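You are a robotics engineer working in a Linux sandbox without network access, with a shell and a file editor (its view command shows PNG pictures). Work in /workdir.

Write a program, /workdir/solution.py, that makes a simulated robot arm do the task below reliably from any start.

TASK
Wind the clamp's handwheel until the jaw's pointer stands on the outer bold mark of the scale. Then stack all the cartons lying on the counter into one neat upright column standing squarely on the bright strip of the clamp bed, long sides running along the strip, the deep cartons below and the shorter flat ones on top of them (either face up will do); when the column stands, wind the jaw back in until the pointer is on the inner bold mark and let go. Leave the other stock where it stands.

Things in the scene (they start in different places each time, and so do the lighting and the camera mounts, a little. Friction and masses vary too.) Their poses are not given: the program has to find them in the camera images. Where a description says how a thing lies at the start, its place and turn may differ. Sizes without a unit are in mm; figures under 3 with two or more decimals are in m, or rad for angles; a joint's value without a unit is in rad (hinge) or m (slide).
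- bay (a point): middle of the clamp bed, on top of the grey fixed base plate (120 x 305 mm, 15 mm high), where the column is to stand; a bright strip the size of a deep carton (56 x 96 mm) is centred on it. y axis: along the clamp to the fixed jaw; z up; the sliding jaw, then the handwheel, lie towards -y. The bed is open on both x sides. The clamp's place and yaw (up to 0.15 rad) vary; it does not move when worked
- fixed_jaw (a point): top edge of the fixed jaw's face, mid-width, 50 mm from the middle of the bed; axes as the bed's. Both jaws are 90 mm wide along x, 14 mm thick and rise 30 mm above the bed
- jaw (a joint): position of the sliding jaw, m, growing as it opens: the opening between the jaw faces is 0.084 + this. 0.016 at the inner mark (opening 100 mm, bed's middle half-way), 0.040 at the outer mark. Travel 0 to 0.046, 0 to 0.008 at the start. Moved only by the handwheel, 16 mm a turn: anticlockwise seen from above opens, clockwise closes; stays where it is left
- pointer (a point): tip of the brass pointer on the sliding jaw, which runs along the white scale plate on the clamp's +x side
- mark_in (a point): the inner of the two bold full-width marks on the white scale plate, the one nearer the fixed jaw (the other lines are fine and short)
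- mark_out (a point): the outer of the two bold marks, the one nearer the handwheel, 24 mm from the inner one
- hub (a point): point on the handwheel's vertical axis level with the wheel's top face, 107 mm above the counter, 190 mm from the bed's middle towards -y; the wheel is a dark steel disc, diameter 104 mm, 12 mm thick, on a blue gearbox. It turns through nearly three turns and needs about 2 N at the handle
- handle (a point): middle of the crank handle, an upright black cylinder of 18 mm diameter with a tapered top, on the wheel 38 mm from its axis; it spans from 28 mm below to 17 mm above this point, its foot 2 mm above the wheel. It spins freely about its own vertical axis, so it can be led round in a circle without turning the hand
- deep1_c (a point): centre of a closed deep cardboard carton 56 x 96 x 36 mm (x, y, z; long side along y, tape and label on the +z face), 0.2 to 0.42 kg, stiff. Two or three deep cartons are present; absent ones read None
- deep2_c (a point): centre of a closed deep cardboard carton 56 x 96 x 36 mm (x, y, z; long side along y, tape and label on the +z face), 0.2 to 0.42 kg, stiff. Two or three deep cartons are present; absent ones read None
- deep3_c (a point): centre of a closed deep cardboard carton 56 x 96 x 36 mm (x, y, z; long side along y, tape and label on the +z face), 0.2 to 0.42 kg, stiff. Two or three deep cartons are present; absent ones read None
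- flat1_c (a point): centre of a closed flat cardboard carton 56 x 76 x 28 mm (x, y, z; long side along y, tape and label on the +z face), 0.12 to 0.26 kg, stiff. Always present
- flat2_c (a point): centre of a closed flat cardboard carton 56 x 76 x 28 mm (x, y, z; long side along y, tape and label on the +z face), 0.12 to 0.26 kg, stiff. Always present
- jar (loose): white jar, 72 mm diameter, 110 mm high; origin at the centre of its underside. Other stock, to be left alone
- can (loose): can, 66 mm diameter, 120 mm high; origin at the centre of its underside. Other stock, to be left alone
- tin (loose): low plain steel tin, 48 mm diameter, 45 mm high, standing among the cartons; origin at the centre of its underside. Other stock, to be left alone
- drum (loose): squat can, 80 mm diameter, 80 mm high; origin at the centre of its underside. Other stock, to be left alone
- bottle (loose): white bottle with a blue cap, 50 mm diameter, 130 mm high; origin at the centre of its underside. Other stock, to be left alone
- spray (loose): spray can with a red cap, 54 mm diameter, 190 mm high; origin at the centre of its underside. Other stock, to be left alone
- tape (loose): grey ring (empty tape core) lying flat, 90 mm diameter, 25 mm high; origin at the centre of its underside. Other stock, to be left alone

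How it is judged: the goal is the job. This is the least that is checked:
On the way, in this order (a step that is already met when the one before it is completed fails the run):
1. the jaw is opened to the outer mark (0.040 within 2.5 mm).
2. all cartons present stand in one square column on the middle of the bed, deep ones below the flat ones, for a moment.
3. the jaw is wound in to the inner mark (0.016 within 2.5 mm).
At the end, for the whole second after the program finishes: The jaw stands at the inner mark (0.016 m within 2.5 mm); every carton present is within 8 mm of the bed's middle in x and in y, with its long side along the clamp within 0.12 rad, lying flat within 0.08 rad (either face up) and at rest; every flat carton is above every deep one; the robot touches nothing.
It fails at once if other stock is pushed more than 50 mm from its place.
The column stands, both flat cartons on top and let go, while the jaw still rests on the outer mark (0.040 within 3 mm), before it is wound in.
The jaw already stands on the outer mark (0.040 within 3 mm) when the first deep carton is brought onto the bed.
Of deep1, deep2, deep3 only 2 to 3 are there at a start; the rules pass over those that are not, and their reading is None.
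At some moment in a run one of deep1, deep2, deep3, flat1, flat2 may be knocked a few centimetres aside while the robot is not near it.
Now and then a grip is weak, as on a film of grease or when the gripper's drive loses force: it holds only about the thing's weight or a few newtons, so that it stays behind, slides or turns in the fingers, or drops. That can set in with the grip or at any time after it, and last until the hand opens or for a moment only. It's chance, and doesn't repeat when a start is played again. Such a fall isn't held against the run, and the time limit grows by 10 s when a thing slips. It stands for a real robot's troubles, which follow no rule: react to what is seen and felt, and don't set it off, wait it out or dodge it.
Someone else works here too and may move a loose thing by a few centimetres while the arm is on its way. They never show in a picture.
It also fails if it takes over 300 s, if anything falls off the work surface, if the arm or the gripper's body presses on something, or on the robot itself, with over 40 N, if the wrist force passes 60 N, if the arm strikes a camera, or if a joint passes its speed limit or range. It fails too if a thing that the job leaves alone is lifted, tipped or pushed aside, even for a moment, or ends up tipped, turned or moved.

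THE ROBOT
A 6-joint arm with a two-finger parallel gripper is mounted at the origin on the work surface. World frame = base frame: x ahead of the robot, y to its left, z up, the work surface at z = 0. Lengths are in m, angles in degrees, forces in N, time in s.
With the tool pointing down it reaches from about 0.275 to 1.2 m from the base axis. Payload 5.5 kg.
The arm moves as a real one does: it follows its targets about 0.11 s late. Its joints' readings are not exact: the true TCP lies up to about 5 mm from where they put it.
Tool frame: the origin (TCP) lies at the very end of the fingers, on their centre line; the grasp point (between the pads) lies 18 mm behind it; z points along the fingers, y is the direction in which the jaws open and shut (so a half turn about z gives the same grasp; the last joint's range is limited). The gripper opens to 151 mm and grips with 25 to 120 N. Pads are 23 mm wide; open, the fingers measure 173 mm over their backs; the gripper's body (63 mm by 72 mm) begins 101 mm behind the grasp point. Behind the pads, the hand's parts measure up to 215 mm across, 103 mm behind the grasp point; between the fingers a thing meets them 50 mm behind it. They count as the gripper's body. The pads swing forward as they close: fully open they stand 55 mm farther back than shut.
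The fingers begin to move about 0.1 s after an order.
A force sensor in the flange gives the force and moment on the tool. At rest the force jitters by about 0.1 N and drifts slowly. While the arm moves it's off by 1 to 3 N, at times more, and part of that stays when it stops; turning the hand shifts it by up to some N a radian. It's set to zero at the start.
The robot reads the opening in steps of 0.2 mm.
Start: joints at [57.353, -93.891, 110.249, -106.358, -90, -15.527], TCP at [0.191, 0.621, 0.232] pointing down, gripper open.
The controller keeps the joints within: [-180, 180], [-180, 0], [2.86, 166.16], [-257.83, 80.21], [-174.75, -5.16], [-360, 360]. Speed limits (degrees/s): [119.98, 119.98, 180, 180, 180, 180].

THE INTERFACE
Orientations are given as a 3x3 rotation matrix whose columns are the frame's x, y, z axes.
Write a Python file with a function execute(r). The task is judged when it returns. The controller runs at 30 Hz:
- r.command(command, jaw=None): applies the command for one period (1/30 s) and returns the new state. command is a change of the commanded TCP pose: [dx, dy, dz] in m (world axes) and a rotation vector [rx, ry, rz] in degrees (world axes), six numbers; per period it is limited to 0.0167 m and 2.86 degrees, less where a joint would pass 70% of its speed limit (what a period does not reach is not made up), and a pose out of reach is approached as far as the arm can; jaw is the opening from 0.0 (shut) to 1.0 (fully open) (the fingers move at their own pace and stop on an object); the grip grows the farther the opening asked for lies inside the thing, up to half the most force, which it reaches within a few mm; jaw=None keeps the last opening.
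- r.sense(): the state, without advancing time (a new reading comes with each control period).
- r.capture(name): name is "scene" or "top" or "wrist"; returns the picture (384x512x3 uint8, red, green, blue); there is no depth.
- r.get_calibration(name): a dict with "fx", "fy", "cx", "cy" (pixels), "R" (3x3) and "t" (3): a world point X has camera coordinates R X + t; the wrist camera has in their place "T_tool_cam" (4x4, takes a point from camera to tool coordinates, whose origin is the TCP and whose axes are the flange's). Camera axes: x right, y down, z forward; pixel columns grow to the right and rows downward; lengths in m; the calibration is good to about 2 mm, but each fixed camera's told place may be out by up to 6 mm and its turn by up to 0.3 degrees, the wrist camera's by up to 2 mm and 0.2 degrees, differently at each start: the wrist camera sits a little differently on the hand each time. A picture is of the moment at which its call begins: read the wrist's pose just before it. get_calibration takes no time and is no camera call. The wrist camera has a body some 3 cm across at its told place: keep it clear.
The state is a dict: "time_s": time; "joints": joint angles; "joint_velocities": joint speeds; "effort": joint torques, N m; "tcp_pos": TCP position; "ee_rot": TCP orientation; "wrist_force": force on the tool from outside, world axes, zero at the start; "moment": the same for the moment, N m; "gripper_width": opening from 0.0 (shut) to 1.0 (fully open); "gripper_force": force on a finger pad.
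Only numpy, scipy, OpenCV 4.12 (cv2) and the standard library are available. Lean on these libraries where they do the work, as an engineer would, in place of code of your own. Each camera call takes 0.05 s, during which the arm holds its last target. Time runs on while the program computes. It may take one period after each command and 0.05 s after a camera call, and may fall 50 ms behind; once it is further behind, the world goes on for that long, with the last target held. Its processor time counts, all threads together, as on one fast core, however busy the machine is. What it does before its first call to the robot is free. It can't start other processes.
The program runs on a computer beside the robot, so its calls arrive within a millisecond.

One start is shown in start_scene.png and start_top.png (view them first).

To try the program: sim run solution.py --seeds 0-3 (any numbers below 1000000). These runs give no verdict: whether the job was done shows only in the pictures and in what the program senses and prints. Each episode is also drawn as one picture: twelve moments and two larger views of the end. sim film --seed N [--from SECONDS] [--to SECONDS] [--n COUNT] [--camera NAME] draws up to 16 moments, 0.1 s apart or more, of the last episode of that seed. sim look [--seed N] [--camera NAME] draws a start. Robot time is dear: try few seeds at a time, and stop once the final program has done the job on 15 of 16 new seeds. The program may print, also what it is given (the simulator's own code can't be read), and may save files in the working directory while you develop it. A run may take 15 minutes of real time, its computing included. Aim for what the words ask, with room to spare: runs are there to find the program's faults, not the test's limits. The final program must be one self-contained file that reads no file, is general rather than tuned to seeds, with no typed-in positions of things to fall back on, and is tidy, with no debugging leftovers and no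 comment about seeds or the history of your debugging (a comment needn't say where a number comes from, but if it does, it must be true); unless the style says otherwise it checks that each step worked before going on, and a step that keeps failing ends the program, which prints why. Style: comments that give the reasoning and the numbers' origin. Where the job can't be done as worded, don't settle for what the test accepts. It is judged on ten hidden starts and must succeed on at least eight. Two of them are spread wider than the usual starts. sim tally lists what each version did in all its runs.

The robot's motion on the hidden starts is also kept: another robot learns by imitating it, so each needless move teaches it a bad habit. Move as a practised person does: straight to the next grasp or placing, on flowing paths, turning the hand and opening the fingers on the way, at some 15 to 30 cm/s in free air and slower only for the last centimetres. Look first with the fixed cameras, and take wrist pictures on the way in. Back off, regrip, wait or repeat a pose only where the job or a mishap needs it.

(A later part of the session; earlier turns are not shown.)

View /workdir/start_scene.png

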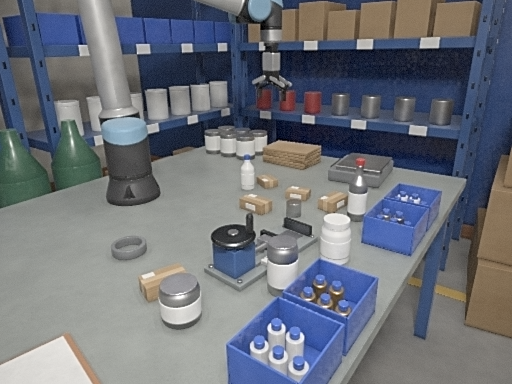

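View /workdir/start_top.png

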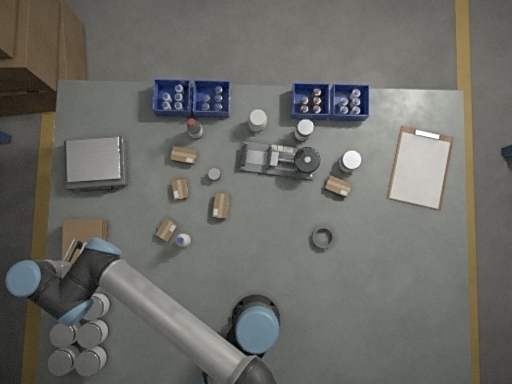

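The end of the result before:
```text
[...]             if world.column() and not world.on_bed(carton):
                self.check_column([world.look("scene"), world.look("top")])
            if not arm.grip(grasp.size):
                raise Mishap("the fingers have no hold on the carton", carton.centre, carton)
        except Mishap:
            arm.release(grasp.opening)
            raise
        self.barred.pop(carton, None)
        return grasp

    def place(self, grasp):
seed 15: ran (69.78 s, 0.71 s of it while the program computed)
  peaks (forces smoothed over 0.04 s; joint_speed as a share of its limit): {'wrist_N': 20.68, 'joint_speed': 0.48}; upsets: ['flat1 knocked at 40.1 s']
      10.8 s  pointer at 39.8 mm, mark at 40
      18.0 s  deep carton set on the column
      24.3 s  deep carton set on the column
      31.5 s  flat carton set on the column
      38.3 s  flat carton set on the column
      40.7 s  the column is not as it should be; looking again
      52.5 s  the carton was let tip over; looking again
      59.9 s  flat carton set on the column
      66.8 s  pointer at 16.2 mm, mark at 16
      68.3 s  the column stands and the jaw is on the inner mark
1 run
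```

```bash
cd /workdir; md5sum solution.py; sim run solution.py --seeds 200-203 | tee -a dev/final.txt
```

```text
f5bd22b7e8a670bb08a7c72ab71748a4  solution.py
seed 200: ran (50.03 s, 0.33 s of it while the program computed)
  peaks (forces smoothed over 0.04 s; joint_speed as a share of its limit): {'wrist_N': 28.15, 'joint_speed': 0.42}
  printed:
      11.6 s  pointer at 40.0 mm, mark at 40
      17.9 s  deep carton set on the column
      23.9 s  deep carton set on the column
      33.5 s  flat carton set on the column
      40.1 s  flat carton set on the column
      47.2 s  pointer at 16.2 mm, mark at 16
      48.6 s  the column stands and the jaw is on the inner mark
seed 201: ran (50.73 s, 0.24 s of it while the program computed)
  peaks (forces smoothed over 0.04 s; joint_speed as a share of its limit): {'wrist_N': 19.67, 'joint_speed': 0.53}; upsets: ['flat1 knocked at 11.5 s']
  printed:
      10.8 s  pointer at 40.2 mm, mark at 40
      17.4 s  deep carton set on the column
      25.1 s  deep carton set on the column
      27.2 s  the carton or its neighbours are not quite where they were; aiming anew
      34.1 s  flat carton set on the column
      40.5 s  flat carton set on the column
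      47.9 s  pointer at 16.0 mm, mark at 16
      49.3 s  the column stands and the jaw is on the inner mark
seed 202: ran (70.14 s, 0.24 s of it while the program computed)
  peaks (forces smoothed over 0.04 s; joint_speed as a share of its limit): {'wrist_N': 20.41, 'joint_speed': 0.49}; upsets: ['deep1 knocked at 38.7 s']
  printed:
      11.3 s  pointer at 39.8 mm, mark at 40
      18.4 s  deep carton set on the column
      24.4 s  deep carton set on the column
      30.6 s  flat carton set on the column
      37.3 s  flat carton set on the column
      44.4 s  pointer at 16.0 mm, mark at 16
      45.8 s  the column is not as it should be; looking again
      55.7 s  pointer at 39.8 mm, mark at 40
      60.4 s  flat carton set on the column
      67.3 s  pointer at 16.2 mm, mark at 16
      68.7 s  the column stands and the jaw is on the inner mark
seed 203: ran (51.92 s, 0.22 s of it while the program computed)
  peaks (forces smoothed over 0.04 s; joint_speed as a share of its limit): {'wrist_N': 16.12, 'joint_speed': 0.35}; upsets: ['deep1 was moved 23 mm at 13.8 s', 'flat2 knocked at 15.7 s']
  printed:
      10.9 s  pointer at 39.8 mm, mark at 40
      18.1 s  deep carton set on the column
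      26.9 s  deep carton set on the column
      34.5 s  flat carton set on the column
      42.0 s  flat carton set on the column
      49.1 s  pointer at 16.0 mm, mark at 16
      50.5 s  the column stands and the jaw is on the inner mark
seed 200 drawn, picture: /workdir/pics/film_54_200.png
seed 201 drawn, picture: /workdir/pics/film_54_201.png
seed 202 drawn, picture: /workdir/pics/film_54_202.png
seed 203 drawn, picture: /workdir/pics/film_54_203.png
4 run
```

```bash
cd /workdir; cat > dev/ends.py <<'E'
import sys,glob,cv2,numpy as np,os
o=[]
for sd in sys.argv[1:]:
    a=cv2.imread(max(glob.glob(f'pics/film_*_{sd}.png'),key=os.path.getmtime))
    w=cv2.resize(a[725:925,40:340],(720,480),interpolation=2);s=cv2.resize(a[510:630,990:1130],(560,480),interpolation=2);t=cv2.resize(a[760:1060,680:1100],(672,480),interpolation=2)
    r=np.hstack([w,s,t]);cv2.putText(r,sd,(5,30),0,1,(0,255,255),2);o.append(r)
cv2.imwrite('dev/m.png',np.vstack(o))
E
python3 dev/ends.py 200 201 202 203
```

View /workdir/dev/m.png

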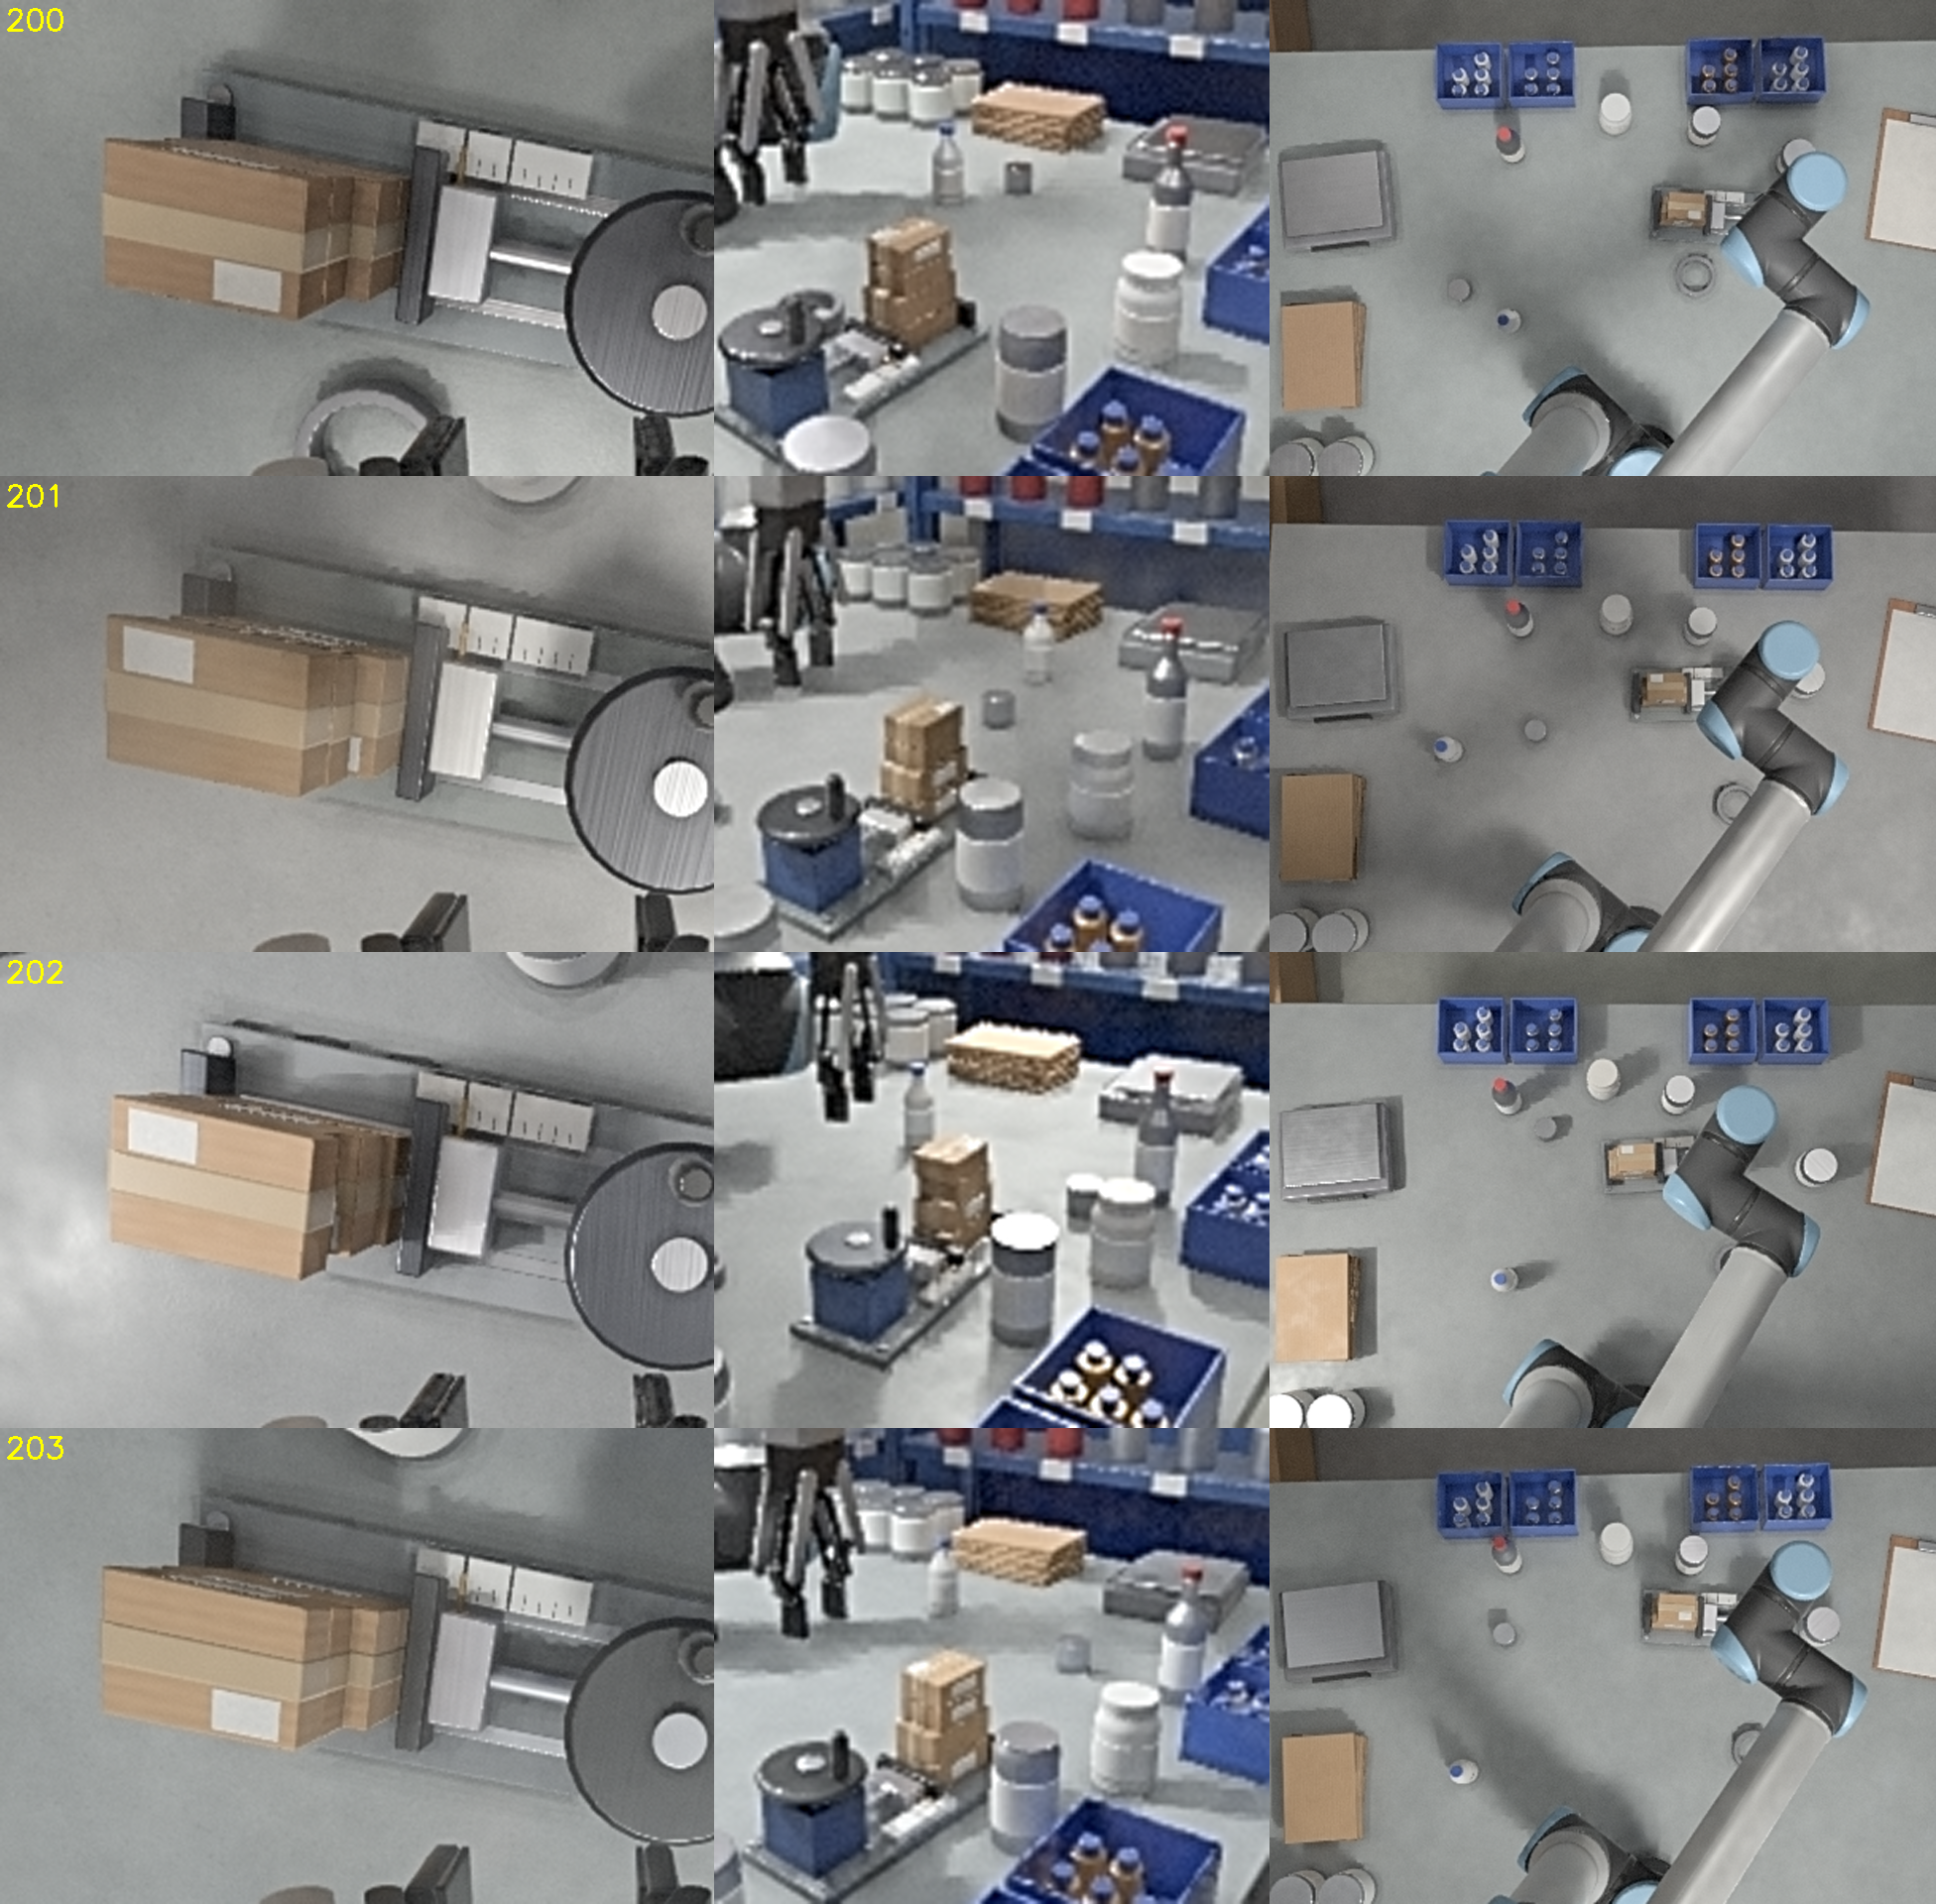

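```bash
cd /workdir; sim run solution.py --seeds 204-207 | tee -a dev/final.txt | grep -v drawn; python3 dev/ends.py 204 205 206 207
```

View /workdir/dev/m.png

```text
seed 204: ran (64.75 s, 0.5 s of it while the program computed)
  peaks (forces smoothed over 0.04 s; joint_speed as a share of its limit): {'wrist_N': 24.68, 'joint_speed': 0.49}; upsets: ['deep1 knocked at 25.5 s']
  printed:
      10.6 s  pointer at 40.0 mm, mark at 40
      18.5 s  deep carton set on the column
      23.7 s  deep carton set on the column
      30.5 s  deep carton set on the column
      32.8 s  the column is not as it should be; looking again
      42.3 s  deep carton set on the column
      47.8 s  flat carton set on the column
      54.5 s  flat carton set on the column
      61.9 s  pointer at 16.0 mm, mark at 16
      63.4 s  the column stands and the jaw is on the inner mark
seed 205: ran (49.28 s, 0.28 s of it while the program computed)
  peaks (forces smoothed over 0.04 s; joint_speed as a share of its limit): {'wrist_N': 18.81, 'joint_speed': 0.5}; upsets: ['deep1 was moved 21 mm at 13.5 s', 'deep1 knocked at 15.2 s']
  printed:
      11.2 s  pointer at 39.5 mm, mark at 40
      18.0 s  deep carton set on the column
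      24.6 s  deep carton set on the column
      31.9 s  flat carton set on the column
      39.4 s  flat carton set on the column
      46.4 s  pointer at 16.0 mm, mark at 16
      47.9 s  the column stands and the jaw is on the inner mark
seed 206: ran (56.54 s, 0.26 s of it while the program computed)
  peaks (forces smoothed over 0.04 s; joint_speed as a share of its limit): {'wrist_N': 16.68, 'joint_speed': 0.46}; upsets: ['deep1 was moved 22 mm at 20.6 s']
  printed:
      11.0 s  pointer at 40.2 mm, mark at 40
      19.0 s  deep carton set on the column
      24.5 s  deep carton set on the column
      32.1 s  deep carton set on the column
      38.2 s  flat carton set on the column
      46.3 s  flat carton set on the column
      53.7 s  pointer at 16.2 mm, mark at 16
      55.1 s  the column stands and the jaw is on the inner mark
seed 207: ran (48.04 s, 0.28 s of it while the program computed)
  peaks (forces smoothed over 0.04 s; joint_speed as a share of its limit): {'wrist_N': 30.58, 'joint_speed': 0.5}; upsets: ['deep1 was moved 16 mm at 19.8 s']
  printed:
      11.3 s  pointer at 40.0 mm, mark at 40
      18.2 s  deep carton set on the column
      20.5 s  the carton or its neighbours are not quite where they were; aiming anew
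      25.6 s  deep carton set on the column
      31.9 s  flat carton set on the column
      38.2 s  flat carton set on the column
      45.2 s  pointer at 16.2 mm, mark at 16
      46.6 s  the column stands and the jaw is on the inner mark
4 run
```

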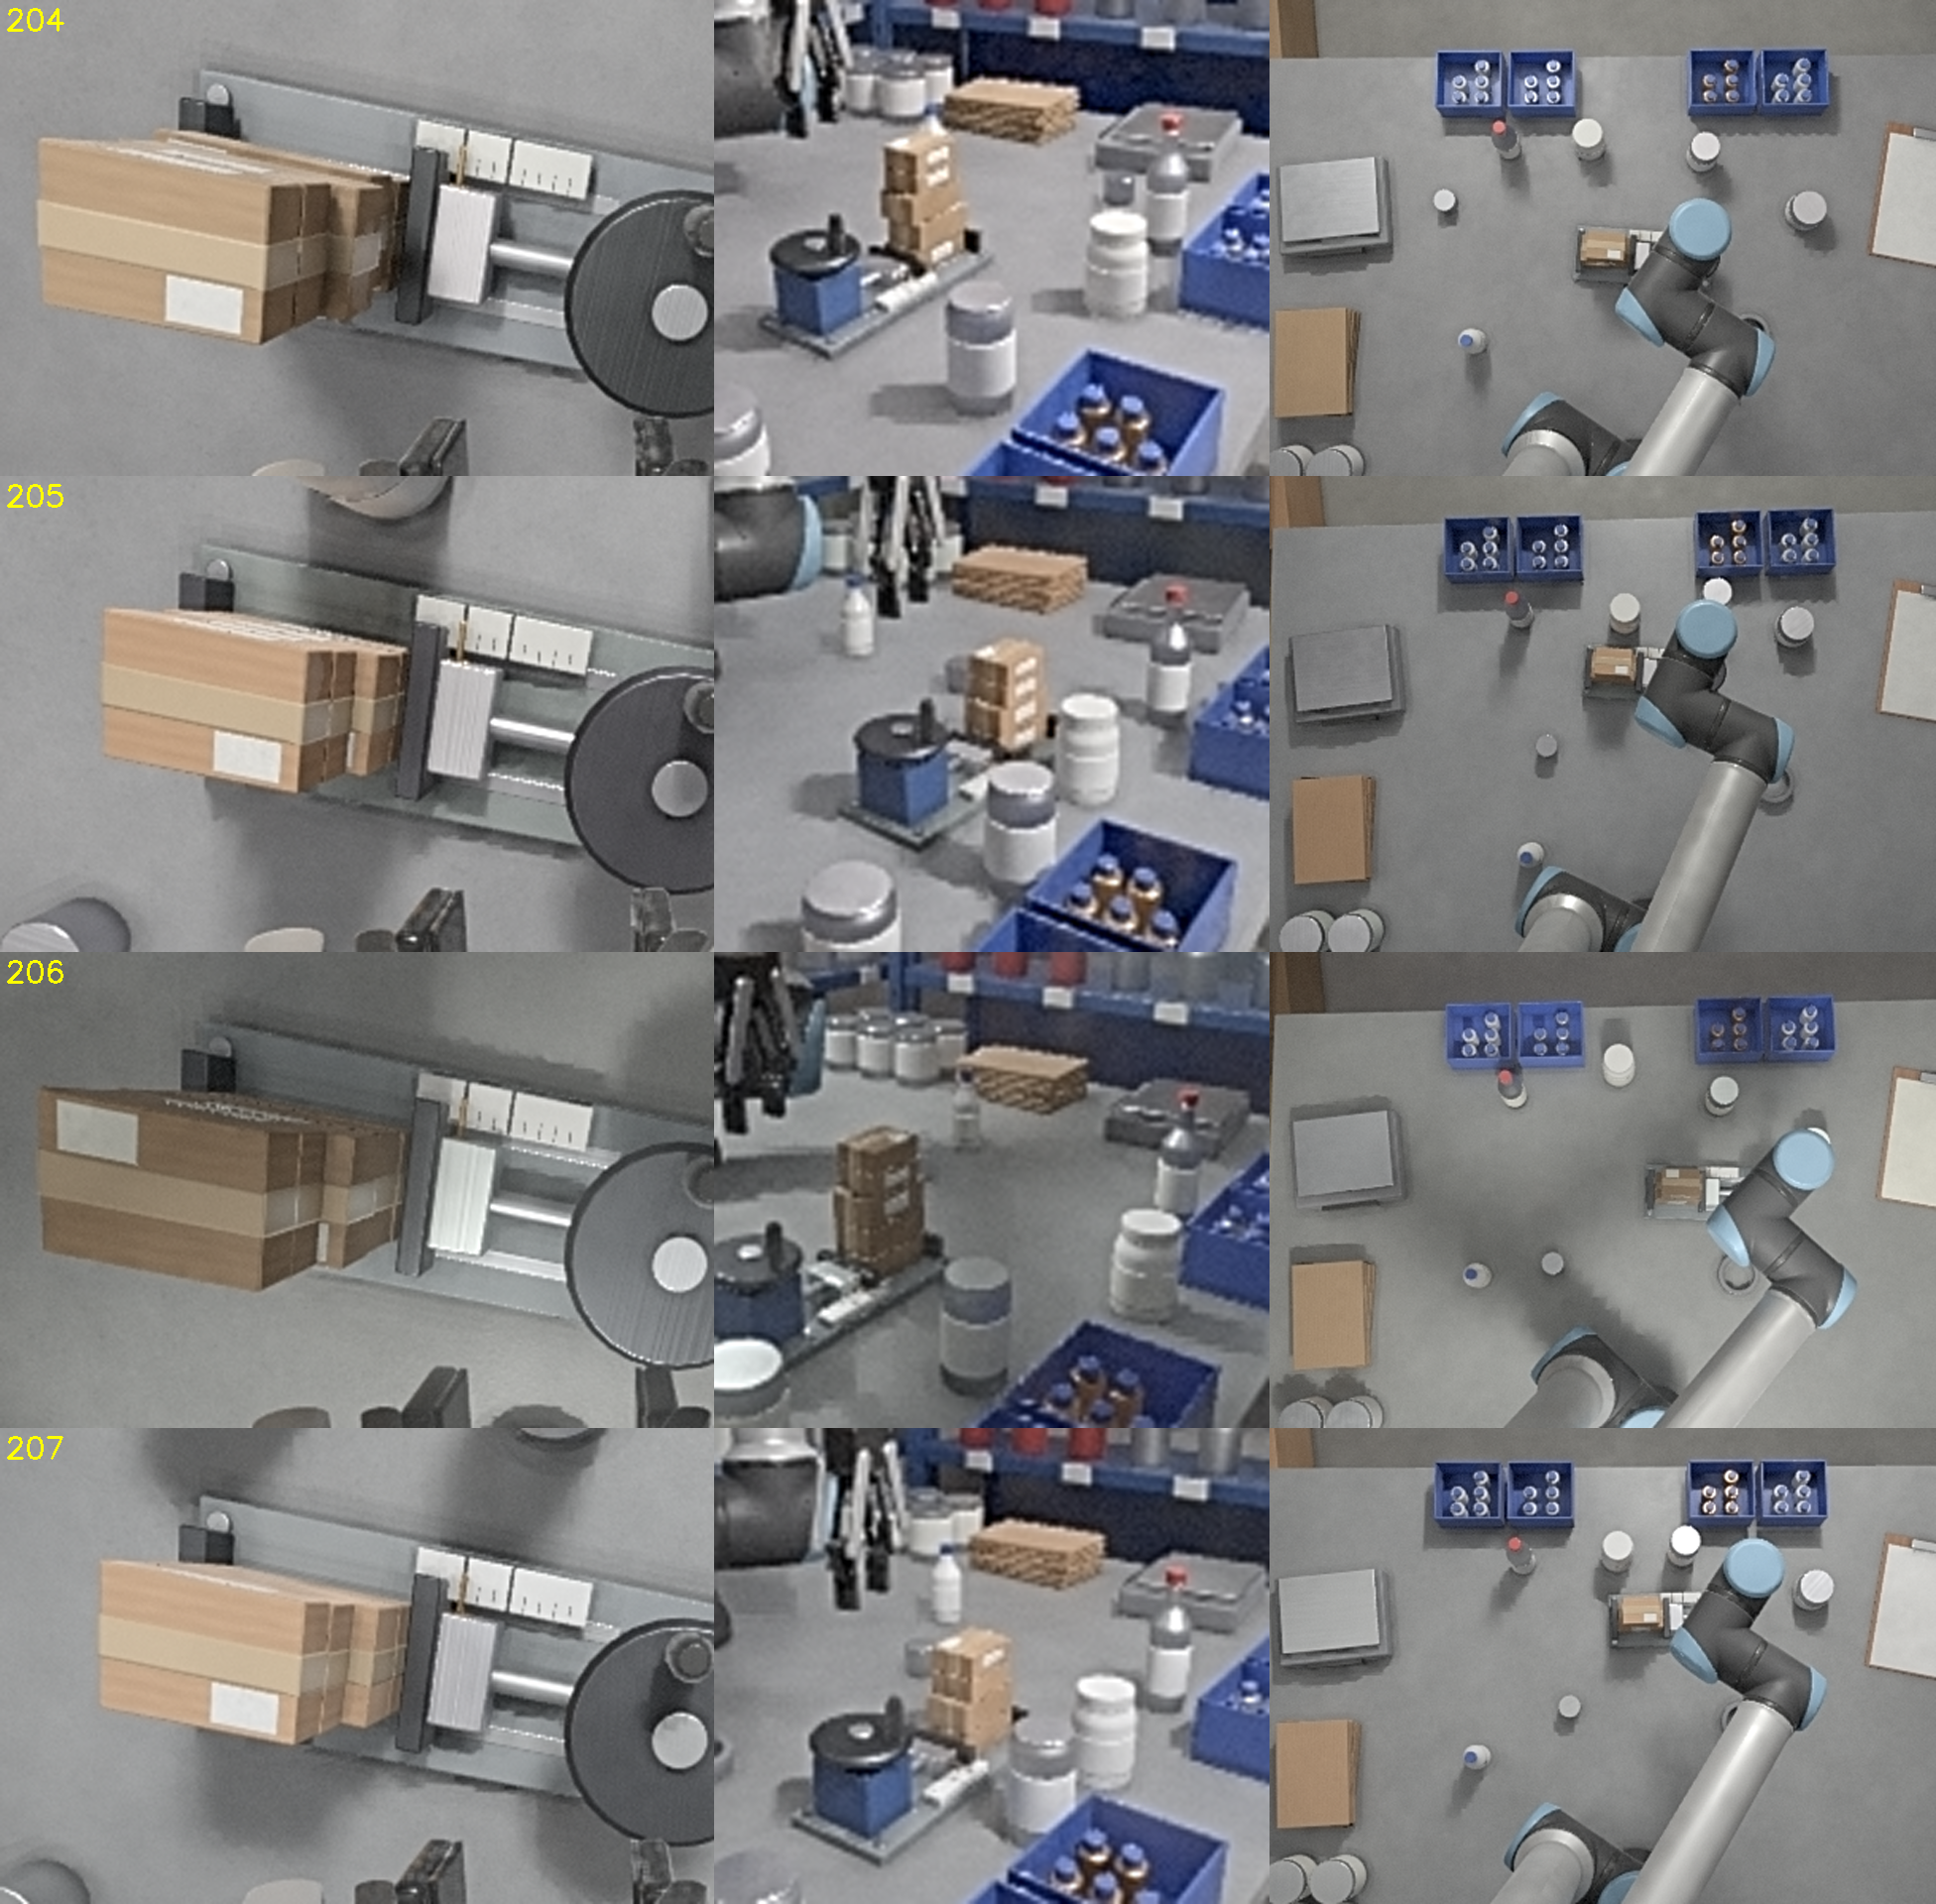

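```bash
cd /workdir; python3 - <<'E'
import glob,cv2,numpy as np,os
o=[]
for sd in(204,206):
    a=cv2.imread(max(glob.glob(f'pics/film_*_{sd}.png'),key=os.path.getmtime));o.append(cv2.convertScaleAbs(cv2.resize(a[755:880,50:240],None,fx=6,fy=6,interpolation=2),alpha=1.5))
cv2.imwrite('dev/m.png',np.vstack(o))
E
sim film --seed 204 --from 23.6 --to 43.2 --n 16 --camera wrist
```

View /workdir/dev/m.png

```text
picture: /workdir/pics/part_7_204.png
```

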